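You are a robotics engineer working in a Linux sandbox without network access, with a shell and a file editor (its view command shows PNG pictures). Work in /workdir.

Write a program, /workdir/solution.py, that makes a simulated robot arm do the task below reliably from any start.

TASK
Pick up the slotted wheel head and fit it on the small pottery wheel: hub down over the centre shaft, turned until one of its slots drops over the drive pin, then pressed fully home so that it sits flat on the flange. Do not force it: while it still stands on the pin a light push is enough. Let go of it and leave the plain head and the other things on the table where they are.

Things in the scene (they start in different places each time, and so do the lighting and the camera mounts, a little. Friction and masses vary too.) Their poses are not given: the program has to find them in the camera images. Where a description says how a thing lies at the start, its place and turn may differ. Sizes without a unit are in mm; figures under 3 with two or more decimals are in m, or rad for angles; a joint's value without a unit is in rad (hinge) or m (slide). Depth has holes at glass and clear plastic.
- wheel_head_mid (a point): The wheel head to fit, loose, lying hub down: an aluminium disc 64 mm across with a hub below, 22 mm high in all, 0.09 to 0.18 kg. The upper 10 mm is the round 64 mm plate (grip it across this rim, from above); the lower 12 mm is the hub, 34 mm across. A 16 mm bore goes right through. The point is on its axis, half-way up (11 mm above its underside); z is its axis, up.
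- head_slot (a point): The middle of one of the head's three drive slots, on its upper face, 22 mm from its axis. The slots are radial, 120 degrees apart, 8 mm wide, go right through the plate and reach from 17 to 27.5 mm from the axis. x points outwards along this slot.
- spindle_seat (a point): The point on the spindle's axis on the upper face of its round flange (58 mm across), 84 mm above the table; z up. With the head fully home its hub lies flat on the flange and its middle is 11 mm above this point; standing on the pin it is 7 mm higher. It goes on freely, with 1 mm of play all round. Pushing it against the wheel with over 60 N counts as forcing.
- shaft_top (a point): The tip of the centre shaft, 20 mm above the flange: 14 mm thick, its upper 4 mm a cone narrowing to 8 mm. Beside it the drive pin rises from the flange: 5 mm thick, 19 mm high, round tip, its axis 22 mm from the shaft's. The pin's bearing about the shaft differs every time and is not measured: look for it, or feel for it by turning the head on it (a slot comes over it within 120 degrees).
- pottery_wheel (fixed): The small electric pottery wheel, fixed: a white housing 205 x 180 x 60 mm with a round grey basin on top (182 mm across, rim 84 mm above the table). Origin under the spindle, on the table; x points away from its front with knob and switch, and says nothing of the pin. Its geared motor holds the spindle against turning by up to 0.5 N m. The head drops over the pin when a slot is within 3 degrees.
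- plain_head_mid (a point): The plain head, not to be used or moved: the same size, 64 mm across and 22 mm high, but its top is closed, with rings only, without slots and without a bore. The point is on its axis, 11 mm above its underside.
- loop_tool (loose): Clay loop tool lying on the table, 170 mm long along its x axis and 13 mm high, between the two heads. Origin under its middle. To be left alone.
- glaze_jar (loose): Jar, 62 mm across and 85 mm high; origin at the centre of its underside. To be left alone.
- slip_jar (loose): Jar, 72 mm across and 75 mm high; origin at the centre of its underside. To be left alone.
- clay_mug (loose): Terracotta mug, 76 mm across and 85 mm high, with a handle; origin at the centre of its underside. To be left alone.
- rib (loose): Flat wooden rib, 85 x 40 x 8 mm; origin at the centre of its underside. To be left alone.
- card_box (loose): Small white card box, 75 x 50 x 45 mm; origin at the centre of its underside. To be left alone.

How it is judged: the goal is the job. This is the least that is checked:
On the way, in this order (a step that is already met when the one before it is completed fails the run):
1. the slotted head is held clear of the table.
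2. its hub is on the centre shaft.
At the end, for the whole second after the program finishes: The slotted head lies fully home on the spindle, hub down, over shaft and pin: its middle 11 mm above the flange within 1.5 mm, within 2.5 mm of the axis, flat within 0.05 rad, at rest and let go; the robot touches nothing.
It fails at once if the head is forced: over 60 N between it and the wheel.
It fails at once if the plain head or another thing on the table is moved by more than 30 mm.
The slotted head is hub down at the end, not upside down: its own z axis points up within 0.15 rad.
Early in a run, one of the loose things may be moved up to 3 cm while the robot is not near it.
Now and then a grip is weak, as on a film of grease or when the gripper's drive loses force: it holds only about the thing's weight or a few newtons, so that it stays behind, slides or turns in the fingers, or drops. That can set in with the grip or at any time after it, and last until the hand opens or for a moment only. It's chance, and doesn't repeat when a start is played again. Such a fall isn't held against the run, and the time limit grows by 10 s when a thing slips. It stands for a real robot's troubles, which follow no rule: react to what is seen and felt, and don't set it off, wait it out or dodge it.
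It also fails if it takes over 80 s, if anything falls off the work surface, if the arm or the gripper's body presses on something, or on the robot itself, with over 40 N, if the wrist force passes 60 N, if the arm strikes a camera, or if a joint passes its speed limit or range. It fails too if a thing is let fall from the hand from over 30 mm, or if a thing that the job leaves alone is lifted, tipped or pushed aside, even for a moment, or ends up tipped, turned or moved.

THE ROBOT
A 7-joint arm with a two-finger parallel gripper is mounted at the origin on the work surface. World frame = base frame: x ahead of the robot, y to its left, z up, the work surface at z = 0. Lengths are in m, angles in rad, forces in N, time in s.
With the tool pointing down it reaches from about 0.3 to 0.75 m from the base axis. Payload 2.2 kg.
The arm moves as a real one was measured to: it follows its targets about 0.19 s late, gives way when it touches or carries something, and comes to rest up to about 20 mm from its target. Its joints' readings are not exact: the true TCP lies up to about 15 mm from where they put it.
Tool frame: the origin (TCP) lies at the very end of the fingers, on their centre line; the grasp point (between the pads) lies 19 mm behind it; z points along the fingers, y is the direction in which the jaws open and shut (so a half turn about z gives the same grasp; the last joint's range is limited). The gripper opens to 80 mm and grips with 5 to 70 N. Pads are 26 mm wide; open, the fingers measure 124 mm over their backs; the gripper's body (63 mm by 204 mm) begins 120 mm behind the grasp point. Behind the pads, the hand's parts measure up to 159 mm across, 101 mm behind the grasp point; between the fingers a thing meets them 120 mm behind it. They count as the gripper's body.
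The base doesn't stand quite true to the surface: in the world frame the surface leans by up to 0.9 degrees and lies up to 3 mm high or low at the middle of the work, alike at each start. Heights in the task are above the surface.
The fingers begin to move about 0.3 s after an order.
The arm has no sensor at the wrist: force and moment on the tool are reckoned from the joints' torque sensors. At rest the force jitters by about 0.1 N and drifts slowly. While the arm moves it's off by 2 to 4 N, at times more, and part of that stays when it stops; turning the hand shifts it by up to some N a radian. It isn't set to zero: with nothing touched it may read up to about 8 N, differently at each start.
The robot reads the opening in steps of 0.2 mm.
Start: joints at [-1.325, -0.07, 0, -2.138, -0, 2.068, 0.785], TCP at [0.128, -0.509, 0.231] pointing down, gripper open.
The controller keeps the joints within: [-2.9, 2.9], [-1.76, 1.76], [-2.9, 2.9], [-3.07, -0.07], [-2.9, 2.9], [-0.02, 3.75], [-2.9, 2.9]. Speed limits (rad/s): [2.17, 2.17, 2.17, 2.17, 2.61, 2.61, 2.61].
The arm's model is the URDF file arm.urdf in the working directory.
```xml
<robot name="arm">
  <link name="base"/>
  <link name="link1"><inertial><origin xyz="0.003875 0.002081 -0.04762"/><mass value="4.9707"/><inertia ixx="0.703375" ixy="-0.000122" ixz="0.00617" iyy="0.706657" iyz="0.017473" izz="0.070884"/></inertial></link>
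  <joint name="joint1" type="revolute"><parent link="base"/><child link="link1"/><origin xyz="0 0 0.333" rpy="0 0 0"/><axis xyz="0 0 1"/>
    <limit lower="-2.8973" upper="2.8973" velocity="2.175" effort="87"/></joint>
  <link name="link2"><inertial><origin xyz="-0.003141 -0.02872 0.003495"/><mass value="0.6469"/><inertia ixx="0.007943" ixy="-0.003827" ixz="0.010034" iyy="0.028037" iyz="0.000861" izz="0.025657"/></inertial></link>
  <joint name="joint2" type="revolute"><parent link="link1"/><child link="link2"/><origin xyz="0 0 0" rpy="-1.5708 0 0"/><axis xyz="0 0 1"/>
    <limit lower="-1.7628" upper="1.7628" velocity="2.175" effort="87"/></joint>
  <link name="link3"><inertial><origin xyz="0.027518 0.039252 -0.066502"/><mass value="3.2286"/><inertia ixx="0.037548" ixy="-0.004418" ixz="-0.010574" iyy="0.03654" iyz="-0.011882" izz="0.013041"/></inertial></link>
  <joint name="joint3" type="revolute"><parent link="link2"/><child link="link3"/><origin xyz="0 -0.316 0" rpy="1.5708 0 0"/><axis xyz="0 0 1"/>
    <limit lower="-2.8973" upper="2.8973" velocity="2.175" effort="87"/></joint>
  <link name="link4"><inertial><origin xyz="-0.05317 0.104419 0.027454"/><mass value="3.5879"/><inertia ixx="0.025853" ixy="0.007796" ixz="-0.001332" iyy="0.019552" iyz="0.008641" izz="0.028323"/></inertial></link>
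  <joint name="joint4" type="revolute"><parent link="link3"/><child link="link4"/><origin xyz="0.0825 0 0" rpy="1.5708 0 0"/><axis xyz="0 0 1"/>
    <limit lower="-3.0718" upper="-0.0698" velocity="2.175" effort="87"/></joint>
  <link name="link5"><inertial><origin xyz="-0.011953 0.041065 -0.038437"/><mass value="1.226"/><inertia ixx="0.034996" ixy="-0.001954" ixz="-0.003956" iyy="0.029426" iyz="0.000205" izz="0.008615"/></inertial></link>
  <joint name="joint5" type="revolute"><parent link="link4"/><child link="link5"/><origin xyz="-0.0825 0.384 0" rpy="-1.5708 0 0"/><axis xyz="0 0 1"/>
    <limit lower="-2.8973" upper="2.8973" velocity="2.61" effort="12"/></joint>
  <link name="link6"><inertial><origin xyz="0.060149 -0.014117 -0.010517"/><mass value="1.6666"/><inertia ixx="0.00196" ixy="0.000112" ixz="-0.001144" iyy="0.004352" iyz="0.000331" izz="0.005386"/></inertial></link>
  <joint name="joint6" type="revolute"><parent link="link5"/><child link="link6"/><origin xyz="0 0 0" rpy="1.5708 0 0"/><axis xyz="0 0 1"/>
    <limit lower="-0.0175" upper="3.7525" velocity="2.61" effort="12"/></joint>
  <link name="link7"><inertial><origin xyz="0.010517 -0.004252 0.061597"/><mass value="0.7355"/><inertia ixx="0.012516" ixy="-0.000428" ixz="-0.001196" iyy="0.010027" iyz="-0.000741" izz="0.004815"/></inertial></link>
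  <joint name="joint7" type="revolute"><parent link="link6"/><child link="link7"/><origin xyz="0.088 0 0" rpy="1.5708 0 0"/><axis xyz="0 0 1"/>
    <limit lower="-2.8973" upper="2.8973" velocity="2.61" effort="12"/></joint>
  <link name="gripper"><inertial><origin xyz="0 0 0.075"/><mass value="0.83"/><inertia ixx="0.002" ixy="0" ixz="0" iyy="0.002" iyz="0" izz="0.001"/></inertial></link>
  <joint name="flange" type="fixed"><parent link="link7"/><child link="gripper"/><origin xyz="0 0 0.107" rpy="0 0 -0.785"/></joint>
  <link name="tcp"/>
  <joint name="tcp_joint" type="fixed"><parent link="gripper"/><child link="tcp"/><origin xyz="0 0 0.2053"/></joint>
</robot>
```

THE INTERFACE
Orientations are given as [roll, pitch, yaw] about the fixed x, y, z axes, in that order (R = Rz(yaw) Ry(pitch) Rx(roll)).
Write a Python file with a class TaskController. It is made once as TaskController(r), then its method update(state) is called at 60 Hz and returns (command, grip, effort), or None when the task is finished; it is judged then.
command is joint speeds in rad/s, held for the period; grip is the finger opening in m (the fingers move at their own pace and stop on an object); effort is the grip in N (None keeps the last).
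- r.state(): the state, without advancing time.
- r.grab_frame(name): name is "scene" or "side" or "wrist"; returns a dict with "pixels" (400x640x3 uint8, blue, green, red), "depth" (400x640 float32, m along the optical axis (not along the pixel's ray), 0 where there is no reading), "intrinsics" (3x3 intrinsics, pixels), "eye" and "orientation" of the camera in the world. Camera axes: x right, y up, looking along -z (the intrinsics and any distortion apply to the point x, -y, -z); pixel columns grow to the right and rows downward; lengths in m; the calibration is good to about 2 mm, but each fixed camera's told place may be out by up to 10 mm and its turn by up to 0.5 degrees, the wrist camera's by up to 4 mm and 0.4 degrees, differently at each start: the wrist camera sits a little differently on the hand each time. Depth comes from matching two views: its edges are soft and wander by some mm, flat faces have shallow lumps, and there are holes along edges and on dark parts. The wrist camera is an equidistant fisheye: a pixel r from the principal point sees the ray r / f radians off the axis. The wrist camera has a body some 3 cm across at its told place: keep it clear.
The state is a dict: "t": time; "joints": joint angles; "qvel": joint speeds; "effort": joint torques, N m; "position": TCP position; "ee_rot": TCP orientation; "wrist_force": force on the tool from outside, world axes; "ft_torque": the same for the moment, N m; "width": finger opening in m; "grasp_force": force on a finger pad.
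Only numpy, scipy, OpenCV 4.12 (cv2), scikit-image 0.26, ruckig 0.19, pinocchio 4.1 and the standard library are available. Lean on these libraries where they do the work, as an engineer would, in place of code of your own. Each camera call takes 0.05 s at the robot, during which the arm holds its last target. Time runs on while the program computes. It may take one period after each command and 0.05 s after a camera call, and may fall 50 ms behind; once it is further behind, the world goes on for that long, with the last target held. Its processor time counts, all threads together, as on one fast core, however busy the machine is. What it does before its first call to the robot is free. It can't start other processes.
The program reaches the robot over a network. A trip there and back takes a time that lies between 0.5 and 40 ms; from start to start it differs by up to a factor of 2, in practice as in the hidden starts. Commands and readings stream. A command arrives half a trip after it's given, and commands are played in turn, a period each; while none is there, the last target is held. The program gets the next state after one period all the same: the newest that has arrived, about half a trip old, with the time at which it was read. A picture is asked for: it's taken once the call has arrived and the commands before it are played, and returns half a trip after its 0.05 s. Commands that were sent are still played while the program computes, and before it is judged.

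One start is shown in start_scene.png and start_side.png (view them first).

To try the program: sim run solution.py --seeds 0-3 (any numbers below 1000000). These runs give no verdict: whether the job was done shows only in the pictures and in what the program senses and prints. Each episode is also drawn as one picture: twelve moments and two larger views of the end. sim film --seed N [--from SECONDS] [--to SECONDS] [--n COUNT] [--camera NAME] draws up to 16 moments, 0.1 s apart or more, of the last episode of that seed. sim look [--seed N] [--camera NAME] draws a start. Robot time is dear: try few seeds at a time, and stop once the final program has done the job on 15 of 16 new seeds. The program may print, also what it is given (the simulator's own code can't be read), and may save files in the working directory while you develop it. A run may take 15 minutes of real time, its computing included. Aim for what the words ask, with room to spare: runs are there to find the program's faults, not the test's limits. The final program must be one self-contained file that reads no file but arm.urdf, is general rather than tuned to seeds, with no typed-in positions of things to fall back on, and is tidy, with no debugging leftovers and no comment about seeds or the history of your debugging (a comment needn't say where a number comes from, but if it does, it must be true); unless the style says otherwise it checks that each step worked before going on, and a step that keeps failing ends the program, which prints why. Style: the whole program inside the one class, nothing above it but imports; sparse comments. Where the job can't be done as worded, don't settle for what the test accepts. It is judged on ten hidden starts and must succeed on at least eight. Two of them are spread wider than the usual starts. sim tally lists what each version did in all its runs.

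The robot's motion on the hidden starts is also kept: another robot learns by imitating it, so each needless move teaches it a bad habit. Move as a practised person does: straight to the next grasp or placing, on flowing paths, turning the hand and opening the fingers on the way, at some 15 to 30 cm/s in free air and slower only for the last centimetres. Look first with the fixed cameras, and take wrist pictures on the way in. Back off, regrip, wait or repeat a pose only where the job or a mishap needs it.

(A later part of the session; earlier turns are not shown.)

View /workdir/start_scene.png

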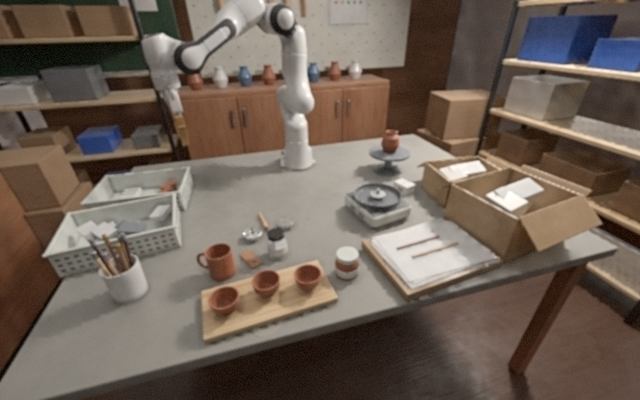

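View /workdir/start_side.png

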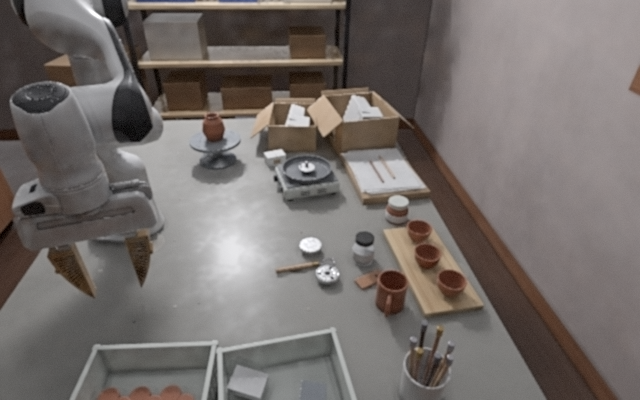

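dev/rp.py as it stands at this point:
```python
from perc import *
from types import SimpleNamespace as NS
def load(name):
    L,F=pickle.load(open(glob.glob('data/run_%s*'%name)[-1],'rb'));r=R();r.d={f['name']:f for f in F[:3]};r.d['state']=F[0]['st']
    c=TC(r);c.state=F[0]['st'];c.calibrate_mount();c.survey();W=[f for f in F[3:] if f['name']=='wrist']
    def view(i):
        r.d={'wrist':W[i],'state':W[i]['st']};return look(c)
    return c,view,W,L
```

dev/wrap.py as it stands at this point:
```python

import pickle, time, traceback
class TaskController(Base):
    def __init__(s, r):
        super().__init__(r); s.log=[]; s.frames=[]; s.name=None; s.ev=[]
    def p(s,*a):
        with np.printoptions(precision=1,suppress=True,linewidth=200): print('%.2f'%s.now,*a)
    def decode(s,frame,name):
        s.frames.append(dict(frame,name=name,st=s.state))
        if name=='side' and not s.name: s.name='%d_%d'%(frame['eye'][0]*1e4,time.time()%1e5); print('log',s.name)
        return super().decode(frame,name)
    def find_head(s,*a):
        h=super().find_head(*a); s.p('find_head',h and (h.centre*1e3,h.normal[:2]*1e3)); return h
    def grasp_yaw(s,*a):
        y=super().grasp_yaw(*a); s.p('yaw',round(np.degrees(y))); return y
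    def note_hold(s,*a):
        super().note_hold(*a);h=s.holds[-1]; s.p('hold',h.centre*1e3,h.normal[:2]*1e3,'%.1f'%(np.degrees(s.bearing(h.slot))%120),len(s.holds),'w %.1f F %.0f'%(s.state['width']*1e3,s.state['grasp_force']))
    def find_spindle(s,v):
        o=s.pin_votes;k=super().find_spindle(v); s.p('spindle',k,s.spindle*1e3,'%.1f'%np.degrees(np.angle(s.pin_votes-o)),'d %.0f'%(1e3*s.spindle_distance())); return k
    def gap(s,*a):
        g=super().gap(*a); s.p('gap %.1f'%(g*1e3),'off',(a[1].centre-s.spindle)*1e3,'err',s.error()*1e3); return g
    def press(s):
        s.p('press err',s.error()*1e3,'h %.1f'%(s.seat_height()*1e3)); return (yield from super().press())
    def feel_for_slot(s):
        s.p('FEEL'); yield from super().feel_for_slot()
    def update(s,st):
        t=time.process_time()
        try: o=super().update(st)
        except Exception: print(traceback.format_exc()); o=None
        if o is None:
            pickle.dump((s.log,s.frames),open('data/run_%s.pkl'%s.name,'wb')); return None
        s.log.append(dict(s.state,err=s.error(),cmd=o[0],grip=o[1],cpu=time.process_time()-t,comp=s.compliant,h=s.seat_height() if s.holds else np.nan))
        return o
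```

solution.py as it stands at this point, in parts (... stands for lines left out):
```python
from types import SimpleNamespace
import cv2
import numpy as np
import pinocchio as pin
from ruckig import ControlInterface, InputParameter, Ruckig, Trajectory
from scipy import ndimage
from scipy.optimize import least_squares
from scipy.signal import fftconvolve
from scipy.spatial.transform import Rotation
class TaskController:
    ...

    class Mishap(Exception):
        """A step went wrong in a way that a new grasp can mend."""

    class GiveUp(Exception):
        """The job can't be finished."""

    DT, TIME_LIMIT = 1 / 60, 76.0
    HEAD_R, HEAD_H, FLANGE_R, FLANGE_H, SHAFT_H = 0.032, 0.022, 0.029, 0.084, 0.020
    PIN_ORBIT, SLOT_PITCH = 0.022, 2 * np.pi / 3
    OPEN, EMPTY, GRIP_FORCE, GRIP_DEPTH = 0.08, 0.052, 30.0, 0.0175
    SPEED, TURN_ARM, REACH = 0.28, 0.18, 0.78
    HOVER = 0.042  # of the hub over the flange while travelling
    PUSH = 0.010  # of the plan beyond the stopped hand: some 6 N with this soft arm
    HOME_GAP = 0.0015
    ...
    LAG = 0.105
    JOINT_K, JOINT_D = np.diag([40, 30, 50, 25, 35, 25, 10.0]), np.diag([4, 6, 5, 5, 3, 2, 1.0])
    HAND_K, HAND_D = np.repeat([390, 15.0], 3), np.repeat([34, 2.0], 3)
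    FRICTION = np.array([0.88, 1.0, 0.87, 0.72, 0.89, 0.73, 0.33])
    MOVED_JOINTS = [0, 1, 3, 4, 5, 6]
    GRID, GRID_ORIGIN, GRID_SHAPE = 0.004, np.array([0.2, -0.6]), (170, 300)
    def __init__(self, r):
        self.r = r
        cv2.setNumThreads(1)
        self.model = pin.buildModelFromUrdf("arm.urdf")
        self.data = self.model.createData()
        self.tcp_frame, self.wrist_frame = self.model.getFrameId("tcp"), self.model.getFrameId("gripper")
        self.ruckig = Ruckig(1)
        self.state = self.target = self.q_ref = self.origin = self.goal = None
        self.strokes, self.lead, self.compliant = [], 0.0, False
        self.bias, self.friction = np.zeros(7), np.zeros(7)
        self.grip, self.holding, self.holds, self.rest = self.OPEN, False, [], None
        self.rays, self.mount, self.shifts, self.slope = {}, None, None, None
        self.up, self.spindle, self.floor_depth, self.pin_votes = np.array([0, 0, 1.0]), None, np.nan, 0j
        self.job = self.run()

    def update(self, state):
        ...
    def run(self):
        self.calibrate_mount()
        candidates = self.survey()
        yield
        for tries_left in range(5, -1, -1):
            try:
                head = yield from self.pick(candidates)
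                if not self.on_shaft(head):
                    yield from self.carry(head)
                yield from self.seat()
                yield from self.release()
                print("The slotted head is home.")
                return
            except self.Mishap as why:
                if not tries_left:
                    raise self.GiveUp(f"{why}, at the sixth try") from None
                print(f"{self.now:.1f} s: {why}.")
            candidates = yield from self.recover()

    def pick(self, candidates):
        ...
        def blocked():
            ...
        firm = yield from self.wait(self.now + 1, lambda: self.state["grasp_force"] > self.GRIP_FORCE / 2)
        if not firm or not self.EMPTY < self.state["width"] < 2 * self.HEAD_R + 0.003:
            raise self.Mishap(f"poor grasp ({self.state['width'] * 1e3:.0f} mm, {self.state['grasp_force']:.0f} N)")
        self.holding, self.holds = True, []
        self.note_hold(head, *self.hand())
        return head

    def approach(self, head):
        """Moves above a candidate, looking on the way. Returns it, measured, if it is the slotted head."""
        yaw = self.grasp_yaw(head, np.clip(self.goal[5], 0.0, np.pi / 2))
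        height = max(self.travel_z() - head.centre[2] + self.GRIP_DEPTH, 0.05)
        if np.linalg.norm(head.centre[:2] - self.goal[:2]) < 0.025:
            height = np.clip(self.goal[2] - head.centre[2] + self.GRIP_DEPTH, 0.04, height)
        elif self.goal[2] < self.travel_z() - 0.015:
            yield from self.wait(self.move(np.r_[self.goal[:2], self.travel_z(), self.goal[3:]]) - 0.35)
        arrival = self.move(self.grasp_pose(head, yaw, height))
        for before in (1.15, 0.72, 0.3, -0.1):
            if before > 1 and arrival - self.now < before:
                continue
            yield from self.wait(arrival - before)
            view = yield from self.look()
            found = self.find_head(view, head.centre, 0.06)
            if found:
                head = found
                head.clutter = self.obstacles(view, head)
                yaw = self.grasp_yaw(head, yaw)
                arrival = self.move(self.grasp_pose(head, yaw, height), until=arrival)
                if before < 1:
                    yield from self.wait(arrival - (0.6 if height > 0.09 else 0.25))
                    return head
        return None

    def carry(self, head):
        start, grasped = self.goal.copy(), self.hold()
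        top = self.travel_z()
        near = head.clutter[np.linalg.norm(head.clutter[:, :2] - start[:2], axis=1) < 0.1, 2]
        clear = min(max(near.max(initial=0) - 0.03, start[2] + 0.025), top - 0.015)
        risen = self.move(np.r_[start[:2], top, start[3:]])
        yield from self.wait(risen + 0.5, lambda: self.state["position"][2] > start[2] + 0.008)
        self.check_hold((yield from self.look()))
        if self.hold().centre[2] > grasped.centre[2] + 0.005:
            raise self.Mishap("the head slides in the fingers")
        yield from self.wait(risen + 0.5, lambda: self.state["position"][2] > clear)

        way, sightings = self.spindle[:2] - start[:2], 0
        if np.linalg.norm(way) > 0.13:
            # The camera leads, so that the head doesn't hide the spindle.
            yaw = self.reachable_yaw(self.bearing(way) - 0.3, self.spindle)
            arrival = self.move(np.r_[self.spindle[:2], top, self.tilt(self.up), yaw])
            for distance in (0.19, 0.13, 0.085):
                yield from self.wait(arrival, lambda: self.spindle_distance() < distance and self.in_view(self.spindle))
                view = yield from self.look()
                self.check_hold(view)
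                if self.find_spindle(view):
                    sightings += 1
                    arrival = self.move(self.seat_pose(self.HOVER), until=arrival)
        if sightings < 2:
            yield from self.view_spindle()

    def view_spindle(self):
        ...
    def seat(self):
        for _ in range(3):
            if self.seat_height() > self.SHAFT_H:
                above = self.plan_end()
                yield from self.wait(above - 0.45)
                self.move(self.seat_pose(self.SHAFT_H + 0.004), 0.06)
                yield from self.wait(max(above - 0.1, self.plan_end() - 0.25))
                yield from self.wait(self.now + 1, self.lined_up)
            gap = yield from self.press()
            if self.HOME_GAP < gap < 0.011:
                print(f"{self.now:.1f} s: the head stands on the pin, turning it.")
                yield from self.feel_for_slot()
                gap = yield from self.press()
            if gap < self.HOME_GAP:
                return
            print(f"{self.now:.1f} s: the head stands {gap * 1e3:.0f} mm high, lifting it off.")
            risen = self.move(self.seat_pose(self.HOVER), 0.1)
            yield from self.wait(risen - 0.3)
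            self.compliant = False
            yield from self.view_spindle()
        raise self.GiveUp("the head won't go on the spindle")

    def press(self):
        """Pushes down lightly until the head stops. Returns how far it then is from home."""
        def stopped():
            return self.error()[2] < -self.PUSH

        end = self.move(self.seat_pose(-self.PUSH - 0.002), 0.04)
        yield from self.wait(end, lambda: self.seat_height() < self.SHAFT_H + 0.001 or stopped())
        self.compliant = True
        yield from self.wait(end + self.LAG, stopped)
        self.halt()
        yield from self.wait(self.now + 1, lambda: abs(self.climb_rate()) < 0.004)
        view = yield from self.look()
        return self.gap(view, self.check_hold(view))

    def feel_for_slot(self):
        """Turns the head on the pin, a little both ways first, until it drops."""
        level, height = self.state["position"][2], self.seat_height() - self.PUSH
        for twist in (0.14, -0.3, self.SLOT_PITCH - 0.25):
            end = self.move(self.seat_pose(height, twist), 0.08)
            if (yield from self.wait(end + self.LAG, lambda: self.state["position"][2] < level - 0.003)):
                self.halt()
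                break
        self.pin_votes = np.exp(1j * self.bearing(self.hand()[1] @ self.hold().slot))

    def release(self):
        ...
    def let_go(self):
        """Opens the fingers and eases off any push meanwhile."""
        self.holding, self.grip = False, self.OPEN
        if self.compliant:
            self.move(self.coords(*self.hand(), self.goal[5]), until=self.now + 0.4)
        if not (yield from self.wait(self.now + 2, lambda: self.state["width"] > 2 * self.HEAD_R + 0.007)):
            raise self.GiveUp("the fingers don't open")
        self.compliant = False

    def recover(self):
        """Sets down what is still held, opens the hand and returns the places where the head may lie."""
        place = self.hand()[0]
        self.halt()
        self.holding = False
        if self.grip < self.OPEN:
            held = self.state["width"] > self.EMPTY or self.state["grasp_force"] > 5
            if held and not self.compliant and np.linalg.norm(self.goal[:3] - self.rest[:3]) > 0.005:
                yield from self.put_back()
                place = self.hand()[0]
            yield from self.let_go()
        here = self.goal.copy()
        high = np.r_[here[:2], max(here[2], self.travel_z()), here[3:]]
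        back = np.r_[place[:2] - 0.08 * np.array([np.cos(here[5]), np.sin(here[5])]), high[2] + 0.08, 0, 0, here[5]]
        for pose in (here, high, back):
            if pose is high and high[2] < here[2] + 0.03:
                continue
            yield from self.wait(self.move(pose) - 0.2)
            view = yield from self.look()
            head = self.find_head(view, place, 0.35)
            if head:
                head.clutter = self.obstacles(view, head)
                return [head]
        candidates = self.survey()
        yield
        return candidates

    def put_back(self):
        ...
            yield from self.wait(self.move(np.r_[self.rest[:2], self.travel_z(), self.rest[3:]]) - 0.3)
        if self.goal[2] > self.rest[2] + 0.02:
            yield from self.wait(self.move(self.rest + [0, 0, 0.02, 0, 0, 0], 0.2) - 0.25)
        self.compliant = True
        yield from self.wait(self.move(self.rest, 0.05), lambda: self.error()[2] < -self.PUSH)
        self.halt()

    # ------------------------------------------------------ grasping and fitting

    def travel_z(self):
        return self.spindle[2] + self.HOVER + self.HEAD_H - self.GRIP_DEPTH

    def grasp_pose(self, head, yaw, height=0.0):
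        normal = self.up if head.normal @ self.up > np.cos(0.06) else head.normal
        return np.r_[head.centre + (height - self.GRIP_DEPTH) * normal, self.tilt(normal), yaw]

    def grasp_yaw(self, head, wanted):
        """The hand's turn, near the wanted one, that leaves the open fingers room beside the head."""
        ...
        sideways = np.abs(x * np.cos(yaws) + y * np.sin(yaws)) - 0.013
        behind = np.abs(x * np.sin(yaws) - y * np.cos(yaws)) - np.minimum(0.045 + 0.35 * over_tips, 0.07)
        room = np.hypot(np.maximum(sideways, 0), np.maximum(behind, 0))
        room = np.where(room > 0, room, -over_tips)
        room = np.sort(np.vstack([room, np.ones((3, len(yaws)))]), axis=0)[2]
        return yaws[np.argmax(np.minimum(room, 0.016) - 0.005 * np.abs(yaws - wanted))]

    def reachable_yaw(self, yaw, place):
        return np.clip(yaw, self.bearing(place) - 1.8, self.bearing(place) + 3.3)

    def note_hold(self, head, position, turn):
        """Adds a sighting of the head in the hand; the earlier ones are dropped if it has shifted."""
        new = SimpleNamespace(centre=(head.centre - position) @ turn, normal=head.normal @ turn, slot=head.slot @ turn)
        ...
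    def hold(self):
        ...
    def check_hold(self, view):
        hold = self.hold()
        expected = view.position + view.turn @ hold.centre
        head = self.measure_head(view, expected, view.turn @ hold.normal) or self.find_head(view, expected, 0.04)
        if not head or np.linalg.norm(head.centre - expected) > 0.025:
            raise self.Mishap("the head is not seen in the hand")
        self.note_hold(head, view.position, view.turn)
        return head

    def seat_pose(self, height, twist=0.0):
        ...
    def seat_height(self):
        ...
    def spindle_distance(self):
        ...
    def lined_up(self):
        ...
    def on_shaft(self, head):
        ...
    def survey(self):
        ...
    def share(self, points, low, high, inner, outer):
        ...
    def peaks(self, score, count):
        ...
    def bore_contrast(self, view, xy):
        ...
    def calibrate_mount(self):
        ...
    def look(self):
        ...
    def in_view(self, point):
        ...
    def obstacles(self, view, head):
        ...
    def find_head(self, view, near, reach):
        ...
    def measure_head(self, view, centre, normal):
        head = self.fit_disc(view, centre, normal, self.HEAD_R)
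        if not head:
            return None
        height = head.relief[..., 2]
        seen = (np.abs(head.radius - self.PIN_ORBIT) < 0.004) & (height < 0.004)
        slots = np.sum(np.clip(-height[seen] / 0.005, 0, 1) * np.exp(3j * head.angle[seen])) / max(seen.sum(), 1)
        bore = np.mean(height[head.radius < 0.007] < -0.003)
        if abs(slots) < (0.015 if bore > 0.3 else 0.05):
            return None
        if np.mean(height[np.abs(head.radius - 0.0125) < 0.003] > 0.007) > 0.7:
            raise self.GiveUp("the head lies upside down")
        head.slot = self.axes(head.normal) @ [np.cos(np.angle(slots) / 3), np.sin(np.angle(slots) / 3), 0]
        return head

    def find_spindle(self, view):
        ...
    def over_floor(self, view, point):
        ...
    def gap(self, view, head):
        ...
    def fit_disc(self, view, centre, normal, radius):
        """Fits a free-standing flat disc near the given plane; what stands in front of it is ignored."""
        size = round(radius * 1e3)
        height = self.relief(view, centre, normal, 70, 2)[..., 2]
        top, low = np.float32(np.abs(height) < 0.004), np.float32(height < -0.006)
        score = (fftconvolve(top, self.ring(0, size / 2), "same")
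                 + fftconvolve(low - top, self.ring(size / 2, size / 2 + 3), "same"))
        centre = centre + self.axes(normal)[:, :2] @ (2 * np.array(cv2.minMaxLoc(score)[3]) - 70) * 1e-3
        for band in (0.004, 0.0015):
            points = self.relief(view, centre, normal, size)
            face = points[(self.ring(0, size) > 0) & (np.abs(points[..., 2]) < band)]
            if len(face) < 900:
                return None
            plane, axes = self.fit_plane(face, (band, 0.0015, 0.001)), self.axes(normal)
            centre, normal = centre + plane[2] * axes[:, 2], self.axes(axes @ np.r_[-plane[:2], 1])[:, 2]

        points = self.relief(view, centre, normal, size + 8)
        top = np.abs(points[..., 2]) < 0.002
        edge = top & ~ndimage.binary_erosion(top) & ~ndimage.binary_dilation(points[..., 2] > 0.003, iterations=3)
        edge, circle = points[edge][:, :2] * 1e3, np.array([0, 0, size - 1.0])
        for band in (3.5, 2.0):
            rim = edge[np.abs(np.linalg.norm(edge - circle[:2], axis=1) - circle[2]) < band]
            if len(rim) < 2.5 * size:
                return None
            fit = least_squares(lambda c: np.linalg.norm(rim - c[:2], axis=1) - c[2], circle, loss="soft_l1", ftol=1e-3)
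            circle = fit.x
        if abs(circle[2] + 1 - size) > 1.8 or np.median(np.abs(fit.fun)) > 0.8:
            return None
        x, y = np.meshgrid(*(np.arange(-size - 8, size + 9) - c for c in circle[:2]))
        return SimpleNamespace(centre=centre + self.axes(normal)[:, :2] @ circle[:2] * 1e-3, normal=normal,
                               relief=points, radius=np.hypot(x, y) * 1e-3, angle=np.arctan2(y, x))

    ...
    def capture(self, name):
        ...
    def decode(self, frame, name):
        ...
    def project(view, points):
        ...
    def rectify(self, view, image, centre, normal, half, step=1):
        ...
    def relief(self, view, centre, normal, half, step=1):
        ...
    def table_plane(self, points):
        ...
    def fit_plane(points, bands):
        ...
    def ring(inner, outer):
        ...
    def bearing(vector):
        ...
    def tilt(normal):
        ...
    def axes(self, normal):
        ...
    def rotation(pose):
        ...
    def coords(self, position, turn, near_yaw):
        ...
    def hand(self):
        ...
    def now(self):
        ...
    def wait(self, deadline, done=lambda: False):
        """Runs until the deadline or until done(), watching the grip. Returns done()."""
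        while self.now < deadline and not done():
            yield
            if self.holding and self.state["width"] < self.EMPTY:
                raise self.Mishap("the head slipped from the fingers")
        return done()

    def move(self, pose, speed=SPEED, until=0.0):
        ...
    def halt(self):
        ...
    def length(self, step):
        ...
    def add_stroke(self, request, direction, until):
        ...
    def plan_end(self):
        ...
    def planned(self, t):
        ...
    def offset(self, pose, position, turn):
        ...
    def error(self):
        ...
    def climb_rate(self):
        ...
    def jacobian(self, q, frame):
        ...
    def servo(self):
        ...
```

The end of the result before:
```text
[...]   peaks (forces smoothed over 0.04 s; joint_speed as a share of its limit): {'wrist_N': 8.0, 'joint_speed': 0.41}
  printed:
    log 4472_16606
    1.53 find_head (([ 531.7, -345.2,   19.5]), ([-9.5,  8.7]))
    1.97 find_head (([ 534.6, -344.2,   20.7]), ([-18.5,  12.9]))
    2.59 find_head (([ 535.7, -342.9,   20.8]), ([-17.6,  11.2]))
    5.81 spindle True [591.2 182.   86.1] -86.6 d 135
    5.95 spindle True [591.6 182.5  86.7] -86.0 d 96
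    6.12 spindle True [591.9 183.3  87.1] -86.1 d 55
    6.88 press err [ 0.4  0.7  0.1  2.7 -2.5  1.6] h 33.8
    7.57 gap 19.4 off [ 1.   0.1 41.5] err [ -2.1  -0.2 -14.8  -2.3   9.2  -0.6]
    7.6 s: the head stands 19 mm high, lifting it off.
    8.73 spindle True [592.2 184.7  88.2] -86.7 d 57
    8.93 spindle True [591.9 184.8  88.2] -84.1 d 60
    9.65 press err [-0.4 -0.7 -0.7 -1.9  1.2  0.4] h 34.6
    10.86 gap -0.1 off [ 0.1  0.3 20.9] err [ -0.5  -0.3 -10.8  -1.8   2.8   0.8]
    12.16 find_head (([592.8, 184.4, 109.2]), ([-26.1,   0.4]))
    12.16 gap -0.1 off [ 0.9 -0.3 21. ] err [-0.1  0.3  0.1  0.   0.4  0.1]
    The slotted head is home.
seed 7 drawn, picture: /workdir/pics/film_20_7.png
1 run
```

```bash
cd /workdir; python - <<'E'
s=open('/workdir/solution.py').read()
def rep(a,b):
    global s
    assert s.count(a)==1,(s.count(a),a)
    s=s.replace(a,b)
rep("yield from self.feel_for_slot()","yield from self.feel_for_slot(gap)")
a=s.index("    def feel_for_slot(self)");b=s.index("        self.pin_votes = np.exp(1j * self.bearing(self.hand()")
s=s[:a]+'''    def feel_for_slot(self, gap):
        """Turns the head a little both ways and, if it stands right on the pin, on to the next slot, until it drops."""
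        level, height = self.state["position"][2] - min(0.003, gap / 2), self.seat_height() - self.PUSH
        roomy_side = 1 if self.state["joints"][6] > 0 else -1
        for twist in (0.14, -0.3, self.SLOT_PITCH - 0.25)[:3 if gap > 0.004 else 2]:
            end = self.move(self.seat_pose(height, roomy_side * twist), 0.08)
            if (yield from self.wait(end + self.LAG, lambda: self.state["position"][2] < level)):
                self.halt()
                break
'''+s[b:]
open('/workdir/solution.py','w').write(s)
E
sed -i 's/def feel_for_slot(s):/def feel_for_slot(s,g):/; s/super().feel_for_slot()/super().feel_for_slot(g)/' dev/wrap.py
. dev/inj.sh; inj 8 0 0 True; inj 9-11 0 0 "s.state['position'][2]>.07"; inj 12-14 0 0 "s.spindle_distance()<.17"
```

```text
seed 8: ran (13.11 s, 0.06 s of it while the program computed)
  peaks (forces smoothed over 0.04 s; joint_speed as a share of its limit): {'wrist_N': 7.7, 'joint_speed': 0.52}
  printed:
    log 4782_16670
    1.54 find_head (([ 467.4, -195.9,   19.5]), ([-12.1,  16.2]))
    1.98 find_head (([ 470.8, -192.9,   21.5]), ([-17.1,  15. ]))
    2.58 find_head (([ 471.9, -189.9,   21.8]), ([-22.6,  13.3]))
    3.48 DROP [ 472.8 -189.5    3.9]
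    3.93 find_head (([ 471.5, -190.3,   35. ]), ([-24.5,   9.3]))
    4.2 s: the head slipped from the fingers.
    5.16 find_head (([ 474.2, -190.1,   22.5]), ([-23.7,  12.4]))
    5.28 find_head (([ 474.2, -190.2,   22.5]), ([-24.7,   8.1]))
    5.88 find_head (([ 472.9, -189.8,   21.9]), ([-21. ,  11.9]))
    8.46 spindle True [562.5 192.7  87.5] 147.0 d 150
    8.66 spindle True [562.9 193.9  88. ] 148.2 d 94
    8.82 spindle True [562.8 194.8  88.2] 147.7 d 56
    9.22 press err [ 0.4  0.3 -0.3  2.  -2.6 -2.8] h 34.0
    10.41 gap -0.1 off [-0.3  0.5 21.5] err [ -0.1  -0.8 -11.4   0.5   0.8  -2.5]
    11.71 find_head (([563.6, 194.6, 109.9]), ([-33.3,  -6.6]))
    11.71 gap -0.1 off [ 0.8 -0.1 21.7] err [-0.2  0.6 -0.7  0.8  0.8  1.1]
    The slotted head is home.
seed 8 drawn, picture: /workdir/pics/film_21_8.png
1 run
seed 9: ran (14.83 s, 0.15 s of it while the program computed)
  peaks (forces smoothed over 0.04 s; joint_speed as a share of its limit): {'wrist_N': 7.0, 'joint_speed': 0.29}
  printed:
    log 4783_16724
    1.26 find_head (([ 394.8, -290.2,   20.6]), ([-12.9,  19.3]))
    1.69 find_head (([ 416.8, -279.8,   23.3]), ([-19.6,  15.4]))
    2.33 find_head (([ 418.3, -276.5,   23.4]), ([-24.6,  12.1]))
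    3.82 DROP [ 419.  -276.5   71.2]
    4.5 s: the head slipped from the fingers.
    5.46 find_head None
    6.68 find_head (([ 428.8, -221. ,   24.5]), ([-21.6,  10.3]))
    7.03 find_head (([ 428.1, -221.2,   24.4]), ([-22.6,  10.2]))
    7.65 find_head (([ 426.5, -219. ,   23.7]), ([-26.6,   8.5]))
    10.25 spindle True [616.1 108.5  91.5] 92.2 d 129
    10.36 spindle True [616.3 109.2  91.5] 93.7 d 98
    10.53 spindle True [616.6 109.5  91.4] 93.4 d 59
    10.93 press err [ 0.7  0.5 -0.1  1.2 -2.2 -0.4] h 34.1
    12.14 gap -0.2 off [-0.5 -0.2 20.7] err [  0.    0.  -10.7   0.5   0.6   0.5]
    13.44 find_head (([617.1, 108.9, 112.2]), ([-33.4,  -6.3]))
    13.44 gap -0.2 off [ 0.6 -0.6 20.8] err [0.  0.  0.1 0.1 0.2 0.1]
    The slotted head is home.
seed 10: ran (15.07 s, 0.07 s of it while the program computed)
  peaks (forces smoothed over 0.04 s; joint_speed as a share of its limit): {'wrist_N': 6.34, 'joint_speed': 0.48}
  printed:
    log 4804_16727
    1.56 find_head (([ 446.9, -192.3,   22.8]), ([-18.8,   9.1]))
    2.00 find_head (([ 450. , -189.7,   24.2]), ([-21.9,   4.6]))
    2.61 find_head (([ 450.6, -187.5,   23.9]), ([-21.7,   4.5]))
    4.12 DROP [ 452.2 -187.1   72. ]
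    4.8 s: the head slipped from the fingers.
    5.76 find_head None
    7.00 find_head (([ 505.9, -130.4,   25.7]), ([-27.2,   2.4]))
    7.41 find_head (([ 505.5, -130.7,   25.6]), ([-29.1,   4. ]))
    8.02 find_head (([ 504.7, -129.3,   24.8]), ([-21. ,   0.8]))
    10.20 spindle True [624.   98.8  90.5] -14.3 d 123
    10.31 spindle True [624.2  99.3  90.6] -18.3 d 92
    10.45 spindle True [624.5  99.6  90.7] -15.3 d 57
    11.18 press err [ 0.8  0.5  0.3  3.5 -3.4 -0.1] h 33.6
    12.38 gap -0.1 off [-0.2 -0.7 21.2] err [ -0.5   0.4 -11.1  -0.3   2.1  -1.2]
    13.68 find_head (([625.4,  99.1, 111.9]), ([-27.5,  -5.3]))
    13.68 gap -0.1 off [ 0.9 -0.5 21.3] err [ 0.1 -0.1  0.1 -0.1 -0.  -0.1]
    The slotted head is home.
seed 11: ran (15.67 s, 0.15 s of it while the program computed)
  peaks (forces smoothed over 0.04 s; joint_speed as a share of its limit): {'wrist_N': 9.16, 'joint_speed': 0.52}
  printed:
    log 4740_16727
    2.09 find_head (([ 636.2, -179.8,   24.3]), ([-15.6,  15.2]))
    2.52 find_head (([ 637.7, -178.3,   25.6]), ([-19.9,  14.2]))
    3.14 find_head (([ 638. , -175.9,   25.9]), ([-27.4,  15.5]))
    4.62 DROP [ 639.1 -176.3   70. ]
    5.3 s: the head slipped from the fingers.
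    6.28 find_head None
    7.47 find_head (([ 634.6, -153.6,   27.1]), ([-34.4,  10.6]))
    7.91 find_head (([ 634.7, -153.4,   26.7]), ([-31.4,  13.6]))
    8.49 find_head (([ 632.9, -151. ,   26.1]), ([-27.1,  11.1]))
    10.86 spindle True [541.8 133.4  86.6] -152.0 d 143
    11.03 spindle True [542.4 134.3  87.8] -152.7 d 96
    11.19 spindle True [542.5 135.3  88.6] -151.6 d 57
    11.79 press err [ 0.7  0.7 -0.2  3.6 -1.3 -0. ] h 33.9
    12.96 gap -0.0 off [-0.7  0.5 22.6] err [  0.2  -0.5 -12.3   1.1   1.4  -0.2]
    14.28 find_head (([542.9, 135.5, 111.3]), ([-33.5,  -6.2]))
    14.28 gap -0.0 off [ 0.4  0.2 22.6] err [0.1 0.3 0.  1.  0.6 1. ]
    The slotted head is home.
seed 9 drawn, picture: /workdir/pics/film_24_9.png
seed 10 drawn, picture: /workdir/pics/film_24_10.png
seed 11 drawn, picture: /workdir/pics/film_24_11.png
3 run
seed 12: ran (16.78 s, 0.05 s of it while the program computed)
  peaks (forces smoothed over 0.04 s; joint_speed as a share of its limit): {'wrist_N': 8.33, 'joint_speed': 0.42}
  printed:
    log 4476_16807
    1.69 find_head (([ 598.7, -324.2,   24.5]), ([-14.4,  13.2]))
    2.12 find_head (([ 600.7, -322.2,   24.6]), ([-20.5,   8. ]))
    2.74 find_head (([ 588.4, -311.6,   23.6]), ([-22. ,   9.6]))
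    2.7 s: the head has moved.
    2.85 find_head (([ 588.5, -311.1,   23.6]), ([-21.8,   8.6]))
    2.96 find_head (([ 588.3, -310.6,   23.5]), ([-20.7,   9.1]))
    6.36 spindle True [554.5 187.4  88.2] -72.0 d 141
    6.36 DROP [555.   30.1 133.7]
    6.52 spindle True [554.8 188.7  88.6] -71.7 d 97
    6.67 spindle True [555.  189.8  89. ] -72.6 d 59
    7.1 s: the head slipped from the fingers.
    8.03 find_head None
    9.07 find_head (([535.1, 143.5,  94.5]), ([-100.3, -194.9]))
    9.43 find_head (([535. , 143.2,  94.4]), ([ -99.3, -192.9]))
    11.96 spindle True [554.5 189.6  89.3] -71.2 d 63
    12.16 spindle True [554.7 189.9  89.3] -71.7 d 64
    12.89 press err [ 0.7 -0.6  0.   0.5 -2.8  0.1] h 33.9
    14.09 gap -0.1 off [-0.4  0.3 21.3] err [ -0.1  -0.3 -11.2  -0.6   0.8  -0.3]
    15.39 find_head (([555.1, 189.8, 110.9]), ([-27.6,  -9.7]))
    15.39 gap -0.2 off [ 0.4 -0.1 21.6] err [ 0.1 -0.1  0.1 -0.2  0.1 -0.2]
    The slotted head is home.
seed 13: ran (15.13 s, 0.21 s of it while the program computed)
  peaks (forces smoothed over 0.04 s; joint_speed as a share of its limit): {'wrist_N': 7.79, 'joint_speed': 0.66}
  printed:
    log 4537_16807
    1.77 find_head (([ 442.5, -186.6,   18.9]), ([-78.6, -70.4]))
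    2.20 find_head (([ 446. , -183.6,   22.8]), ([-24.9,  11.1]))
    2.82 find_head (([ 446.1, -181. ,   22.6]), ([-27.3,   7.9]))
    5.38 spindle True [616.1 177.   90.4] -163.8 d 150
    5.38 DROP [533.4  32.4 134.6]
    5.58 spindle True [616.2 178.   90.5] -163.6 d 97
    5.74 spindle True [616.8 178.6  90.4] -162.8 d 59
    6.1 s: the head slipped from the fingers.
    7.09 find_head (([600.5, 130. ,  94.1]), ([ -91.8, -189.7]))
    7.33 find_head (([600.9, 130.1,  94.2]), ([ -94.7, -187.6]))
    9.85 spindle True [616.4 178.   89.6] -163.5 d 61
    10.06 spindle True [616.2 178.1  89.5] -164.1 d 62
    11.26 press err [ 0.8  0.4 -0.3  1.  -2.9  0.4] h 34.2
    12.44 gap -0.1 off [-0.4 -0.1 21.7] err [ -0.   -0.1 -11.6  -0.5   0.9  -1.8]
    13.74 find_head (([617.4, 177.4, 111.4]), ([-34.1,  -3.7]))
    13.74 gap -0.2 off [ 1.2 -0.7 21.8] err [-0.1  0.5  0.   0.5  0.3  0.7]
    The slotted head is home.
seed 14: ran (15.32 s, 0.15 s of it while the program computed)
  peaks (forces smoothed over 0.04 s; joint_speed as a share of its limit): {'wrist_N': 7.74, 'joint_speed': 0.71}
  printed:
    log 4566_16807
    1.53 find_head (([ 547.6, -427.9,   23.3]), ([-15.5,  22.7]))
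    1.97 find_head (([ 549.1, -427.2,   23.8]), ([-20.8,  16.2]))
    2.60 find_head (([ 549.3, -425.3,   23.4]), ([-22.4,  13.3]))
    5.72 spindle True [611.7 117.2  89. ] 70.9 d 146
    5.72 DROP [578.9 -41.6 136.2]
    5.90 spindle True [612.3 118.   89.4] 70.5 d 96
    6.07 spindle True [612.4 118.6  89.7] 71.3 d 58
    6.4 s: the head slipped from the fingers.
    7.42 find_head (([598.8,  69.8,  94.6]), ([ -77.4, -198.8]))
    7.65 find_head (([599.3,  70.1,  94.7]), ([ -73.6, -197.7]))
    10.18 spindle True [611.9 117.7  89. ] 70.1 d 60
    10.38 spindle True [612. 118.  89.] 70.1 d 61
    11.47 press err [ 0.7 -0.   0.2 -1.  -3.7  0.9] h 33.7
    12.63 gap 0.0 off [-0.2  0.1 22.4] err [ -0.1  -0.1 -12.3  -0.5   0.9   1.4]
    13.93 find_head (([612.7, 117.5, 111.3]), ([-25.4,  -1.7]))
    13.93 gap -0.0 off [ 0.7 -0.4 22.2] err [ 0.   0.2  0.1 -0.1  0.1 -0.1]
    The slotted head is home.
seed 12 drawn, picture: /workdir/pics/film_27_12.png
seed 13 drawn, picture: /workdir/pics/film_27_13.png
seed 14 drawn, picture: /workdir/pics/film_27_14.png
3 run
```

```bash
cd /workdir; cat > dev/d3.py <<'E'
from rp import *
rows=[]
for n in('4633_16400','4472_16606','4645_16557','4537_16807'):
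    c,view,W,L=load(n);p=c.survey()[0].centre;T=[]
    for i in range(3):
        v=view(i);h=c.find_head(v,p,.08);pts=c.obstacles(v,h);l=(pts-h.centre)@c.axes(c.up);l=l[(abs(l[:,:2]).max(1)<.099)&(l[:,2]>.0035-.022)]
        im=c.rectify(v,v.pixels,h.centre-.016*c.up,c.up,100,2/3)
        for q in l:cv2.circle(im,(int(q[0]*1500+150),int(q[1]*1500+150)),1,(0,0,255),-1)
        cv2.circle(im,(150,150),48,(0,255,0));T.append(im[:300,:300])
        if i==0:T.insert(0,cv2.resize(v.pixels,(480,300)))
    rows.append(np.hstack(T))
cv2.imwrite('pics/a.png',np.vstack(rows))
E
python dev/d3.py
```

View /workdir/pics/a.png

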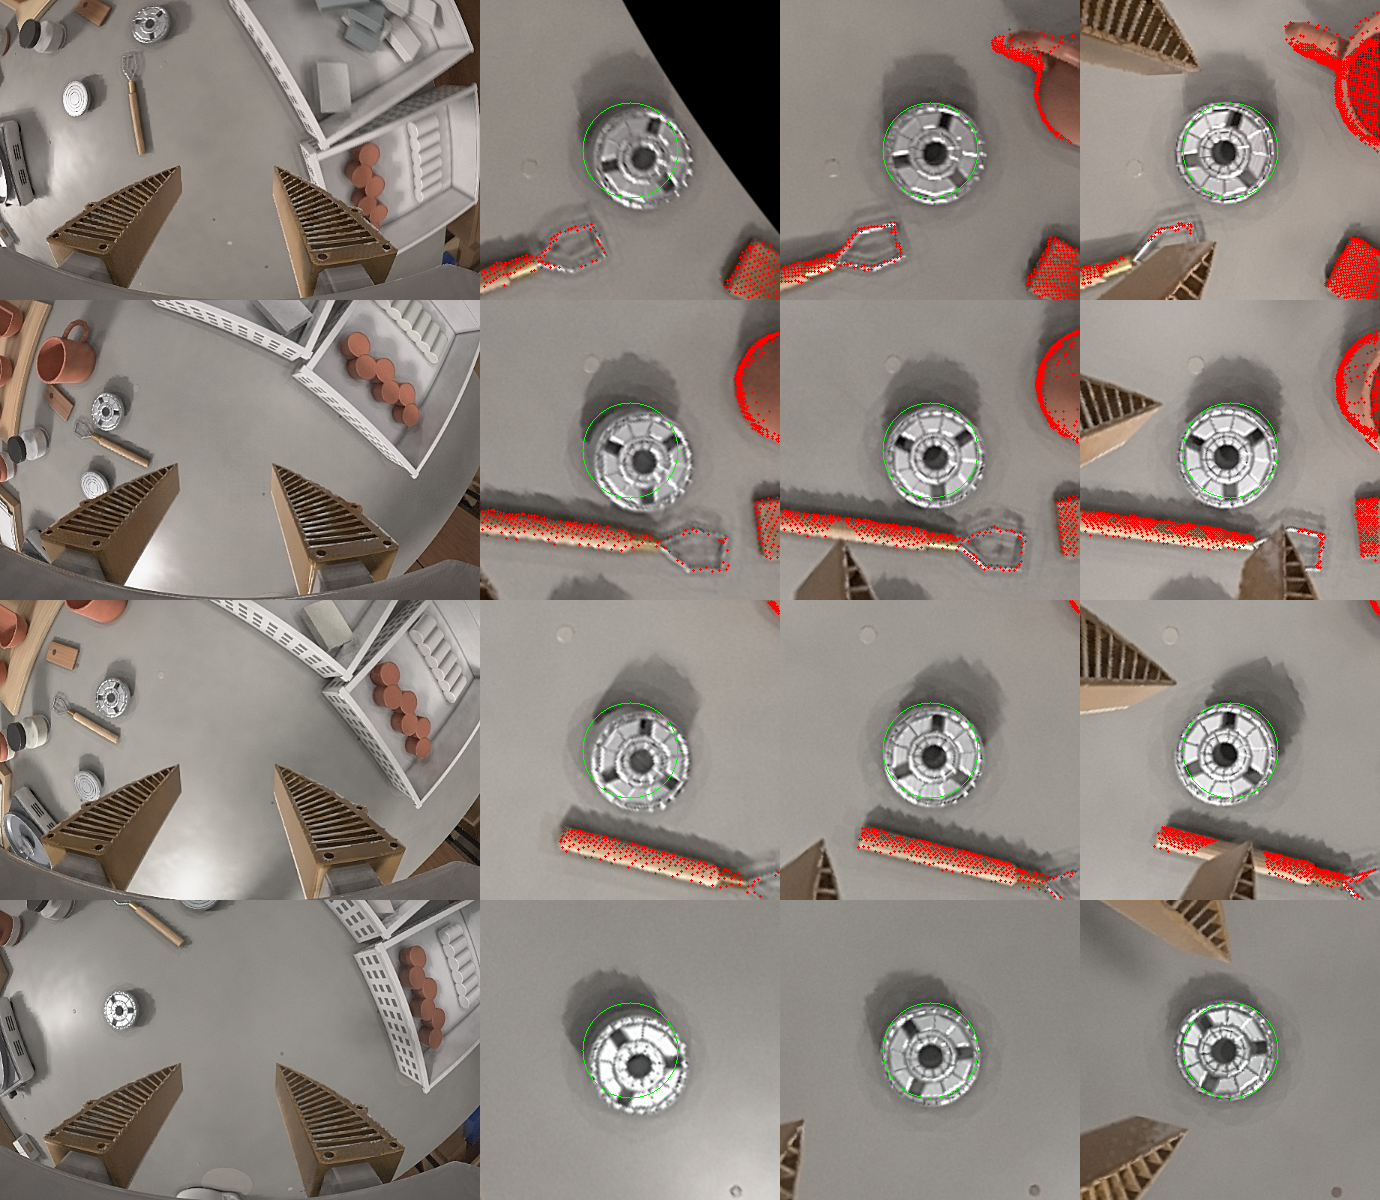

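```bash
cd /workdir; python - <<'E'
s=open('/workdir/solution.py').read()
def rep(a,b):
    global s
    assert s.count(a)==1,(s.count(a),a)
    s=s.replace(a,b)
def span(a,b,new):
    global s
    i=s.index(a);j=s.index(b,i);s=s[:i]+new+s[j:]
span("        for tries_left in range","    def approach(self",'''        for attempt in range(self.TRIES):
            try:
                if attempt:
                    candidates = yield from self.recover()
                head = yield from self.pick(candidates)
                if not self.on_shaft(head):
                    yield from self.carry(head)
                yield from self.seat()
                yield from self.release()
                print("The slotted head is home.")
                return
            except self.Mishap as why:
                print(f"{self.now:.1f} s: {why}.")
        raise self.GiveUp(f"{self.TRIES} tries did not bring the head home")

    def pick(self, candidates):
        for candidate in candidates:
            head = candidate if self.straddles(candidate) else (yield from self.approach(candidate))
            if head:
                break
        else:
            raise self.Mishap("the slotted head is not where it was expected")
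        yield from self.wait_open(self.OPEN - 0.003)
        drop, yaw = self.goal[2] - head.centre[2], self.goal[5]
        arrival = self.move(self.grasp_pose(head, yaw), 0.2)
        if drop > 0.07:
            yield from self.wait(arrival - 0.65)
            view = yield from self.look()
            found = self.find_head(view, head.centre, 0.05)
            if not found or np.linalg.norm(found.centre - head.centre) > 0.008:
                raise self.Mishap("the head has moved")
            found.clutter = self.obstacles(view, found)
            if self.room(found, [yaw])[0] < min(0.004, self.room(head, [yaw])[0] - 0.005):
                raise self.Mishap("something has come in the way of the fingers")
            head.centre, head.slot = found.centre, found.slot
            self.move(self.grasp_pose(head, yaw), until=arrival - 0.2)

        def blocked():
            return self.error()[2] < -0.006

        if (yield from self.wait(self.plan_end() - 0.2, blocked)) and self.state["position"][2] > head.centre[2] - 0.009:
            raise self.Mishap("the fingers landed on something")
        self.grip, self.rest, self.supported = 0.0, self.goal.copy(), True
        firm = yield from self.wait(self.now + 1, lambda: self.state["grasp_force"] > self.GRIP_FORCE / 2)
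        if not firm or not self.EMPTY < self.state["width"] < 2 * self.HEAD_R + 0.003:
            raise self.Mishap(f"poor grasp ({self.state['width'] * 1e3:.0f} mm, {self.state['grasp_force']:.0f} N)")
        self.holding, self.holds = True, []
        self.note_hold(head, *self.hand())
        return head

''')
span("        if np.linalg.norm(head.centre[:2] - self.goal[:2]) < 0.025:","        arrival = self.move(self.grasp_pose(head, yaw, height))",'''        safe_z = self.travel_z()
        if np.linalg.norm(head.centre[:2] - self.goal[:2]) < 0.025:
            height = np.clip(self.goal[2] - head.centre[2] + self.GRIP_DEPTH, 0.04, height)
            safe_z = head.centre[2] + 0.02
        yield from self.rise_to(safe_z)
''')
rep("""            found = self.find_head(view, head.centre, 0.06)
            if found:
                head = found
""","""            found = self.find_head(view, head.centre, 0.08)
            if found:
                head = found
""")
rep("""        risen = self.move(np.r_[start[:2], top, start[3:]])
""","""        risen, self.supported = self.move(np.r_[start[:2], top, start[3:]]), False
""")
rep("""            gap = yield from self.press()
            if self.HOME_GAP < gap < 0.011:
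""","""            grasped = self.hold()
            gap = yield from self.press()
            if self.supported and gap > self.HOME_GAP:
                if self.hold().centre[2] < grasped.centre[2] - 0.004:
                    raise self.Mishap("the fingers slide along the head")
""")
rep("""            risen = self.move(self.seat_pose(self.HOVER), 0.1)
""","""            risen, self.supported = self.move(self.seat_pose(self.HOVER), 0.1), False
""")
rep("""        return self.gap(view, self.check_hold(view))
""","""        head = self.check_hold(view)
        self.supported = self.on_shaft(head)
        return self.gap(view, head)
""")
span("        if not (yield from self.wait(self.now + 2, lambda: self.state[\"width\"] > 2","    # ------------------------------------------------------ grasping",'''        yield from self.wait_open(2 * self.HEAD_R + 0.007)
        self.compliant = False

    def wait_open(self, width):
        if not (yield from self.wait(self.now + 2, lambda: self.state["width"] > width)):
            raise self.GiveUp("the fingers don't open")

    def recover(self):
        """Sets down what is still held, opens the hand and returns the places where the head may lie."""
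        place = self.hand()[0]
        self.halt()
        if self.holding and not self.supported:
            yield from self.wait(self.now + 0.2)
            yield from self.put_back()
            place = self.hand()[0]
        if self.holding or self.compliant:
            yield from self.let_go()
        self.grip = self.OPEN
        behind = -np.array([np.cos(self.goal[5]), np.sin(self.goal[5])])
        for back, above in ((0, 0), (0.06, 0), (0.14, 0.08)):
            if back:
                yield from self.rise_to(self.travel_z())
                self.move(np.r_[place[:2] + back * behind, self.travel_z() + above, 0, 0, self.goal[5]])
            elif np.linalg.norm(self.goal[:2] - place[:2]) > 0.03:
                continue
            yield from self.wait(self.plan_end() - 0.25)
            yield from self.wait_open(self.OPEN - 0.005)
            view = yield from self.look()
            head = self.find_head(view, place, 0.35)
            if head:
                head.clutter = self.obstacles(view, head)
                return [head]
        candidates = self.survey()
        yield
        return candidates

    def put_back(self):
        if np.linalg.norm(self.goal[:2] - self.rest[:2]) > 0.01:
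            self.compliant = False
            yield from self.rise_to(self.travel_z())
            yield from self.wait(self.move(np.r_[self.rest[:2], self.travel_z(), self.rest[3:]]) - 0.3)
        if self.goal[2] > self.rest[2] + 0.02:
            yield from self.wait(self.move(self.rest + [0, 0, 0.02, 0, 0, 0], 0.2) - 0.25)
        self.compliant = True
        yield from self.wait(self.move(self.rest, 0.05), lambda: self.error()[2] < -self.PUSH)
        self.halt()
        self.supported = True

    def rise_to(self, z):
        if self.goal[2] < z - 0.012:
            yield from self.wait(self.move(np.r_[self.goal[:2], z, self.goal[3:]]) - 0.3)

''')
span("    def grasp_pose(self","    def reachable_yaw",'''    def grasp_axis(self, head):
        return self.up if head.normal @ self.up > np.cos(0.06) else head.normal

    def grasp_pose(self, head, yaw, height=0.0):
        axis = self.grasp_axis(head)
        return np.r_[head.centre + (height - self.GRIP_DEPTH) * axis, self.tilt(axis), yaw]

    def straddles(self, head):
        """Whether the open fingers can go straight down round the head from where they are."""
        step = self.grasp_pose(head, self.goal[5]) - self.goal
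        return (np.linalg.norm(step[:2]) < 0.004 and np.linalg.norm(step[3:5]) < 0.05
                and self.room(head, [self.goal[5]])[0] > 0.004)

    def grasp_yaw(self, head, wanted):
        """The hand's turn, near the wanted one, that leaves the fingers room."""
        yaws = self.reachable_yaw(wanted + np.radians(np.arange(-90, 91, 5)), head.centre)
        return yaws[np.argmax(np.minimum(self.room(head, yaws), 0.016) - 0.005 * np.abs(yaws - wanted))]

    def room(self, head, yaws):
        """For each turn of the hand, the room round the open fingers; if there is none, minus how deep they would dig in."""
        local = (head.clutter - head.centre) @ self.axes(self.grasp_axis(head))
        local = local[(np.hypot(local[:, 0], local[:, 1]) < 0.1) & (local[:, 2] > 0.0035 - self.HEAD_H)]
        x, y, z = local[::1 + len(local) // 2500].T[..., None]
        over_tips = np.maximum(z + self.GRIP_DEPTH, 0)
        sideways = np.abs(x * np.cos(yaws) + y * np.sin(yaws)) - 0.013
        behind = np.abs(x * np.sin(yaws) - y * np.cos(yaws)) - np.minimum(0.044 + 0.5 * over_tips, 0.08)
        room = np.hypot(np.maximum(sideways, 0), np.maximum(behind, 0))
        room = np.where(room > 0, room, -over_tips)
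        return np.sort(np.vstack([room, np.ones((3, len(yaws)))]), axis=0)[2]

''')
rep("""        self.note_hold(head, view.position, view.turn)
""","""        self.note_hold(head, view.position, view.turn)
        if self.hold().normal[2] > -np.cos(0.45):
            raise self.Mishap("the head has turned in the fingers")
""")
rep("""                raise self.Mishap("the head slipped from the fingers")""","""                self.holding = False
                raise self.Mishap("the head slipped from the fingers")""")
rep("for band in (0.004, 0.0015):","for band in (0.005, 0.003, 0.0015):")
rep("(band, 0.0015, 0.001))","(band, band / 2, band / 2))")
rep("if np.mean(height[np.abs(head.radius - 0.0125) < 0.003] > 0.007) > 0.7:","if np.mean(np.abs(height[np.abs(head.radius - 0.0125) < 0.003] - 0.012) < 0.004) > 0.6:")
rep("DT, TIME_LIMIT = 1 / 60, 76.0","DT, TIME_LIMIT, TRIES = 1 / 60, 76.0, 7")
rep("self.grip, self.holding, self.holds, self.rest = self.OPEN, False, [], None","self.grip, self.holding, self.supported, self.holds, self.rest = self.OPEN, False, True, [], None")
rep("""            found = self.find_head(view, head.centre, 0.08)
            if found:
                head = found
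""","""            found = self.find_head(view, head.centre, 0.08)
            if found:
                head = found
""")
open('/workdir/solution.py','w').write(s)
E
cat > dev/d4.py <<'E'
from rp import *
import os
for fn in sorted(glob.glob('data/run_*'),key=os.path.getmtime)[2:]:
    c,view,W,L=load(fn[9:]);p=c.survey()[0].centre;o=[]
    for i in range(3):
        v=view(i);t=time.time();h=c.find_head(v,p,.08 if i<2 else .05);t=time.time()-t
        if h:p=h.centre;h.clutter=c.obstacles(v,h)
        o.append(h and '%.3f %2.0fms y%4.0f r%3.0f'%(np.arccos(h.normal@c.up),t*1e3,np.degrees(y:=c.grasp_yaw(h,0)),min(99,1e3*c.room(h,[y])[0])))
    print(fn[9:],o)
E
python dev/d4.py
```

```text
4653_16394.pkl ['0.016 20ms y   0 r 16', '0.002 20ms y   0 r 18', '0.002 14ms y   0 r 16']
4803_16401.pkl ['0.003 14ms y   0 r 46', '0.002 17ms y   0 r 46', '0.001 18ms y   0 r 46']
4455_16401.pkl ['0.004 16ms y   0 r 40', '0.002 27ms y   0 r 33', '0.003 16ms y   0 r 32']
4633_16400.pkl ['0.002 15ms y  -5 r 17', '0.005 16ms y  -5 r 16', '0.004 16ms y   0 r 16']
4454_16509.pkl ['0.005 15ms y   0 r 99', '0.001 16ms y   0 r 99', '0.001 18ms y   0 r 99']
4645_16557.pkl ['0.005 15ms y -25 r 17', '0.003 16ms y -25 r 17', '0.003 16ms y -15 r 17']
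4472_16606.pkl ['0.007 16ms y -40 r 16', '0.004 17ms y -40 r 16', '0.000 17ms y -45 r 19']
4782_16670.pkl ['0.001 14ms y   0 r 41', '0.003 17ms y   0 r 41', '0.003 22ms y   0 r 41']
4804_16727.pkl ['0.003 21ms y   0 r 99', '0.004 24ms y   0 r 99', '0.003 20ms y   0 r 99']
4783_16724.pkl ['0.002 26ms y   0 r 61', '0.002 20ms y   0 r 43', '0.001 22ms y   0 r 43']
4740_16727.pkl ['0.002 15ms y   0 r 32', '0.002 16ms y   0 r 33', '0.003 15ms y   0 r 35']
4566_16807.pkl ['0.006 16ms y   0 r 73', '0.001 19ms y   0 r 99', '0.002 16ms y   0 r 72']
4537_16807.pkl ['0.005 14ms y   0 r 99', '0.003 17ms y   0 r 99', '0.002 16ms y   0 r 99']
4476_16807.pkl ['0.004 15ms y   0 r 41', '0.002 16ms y   0 r 41', '0.001 16ms y   0 r 52']
```

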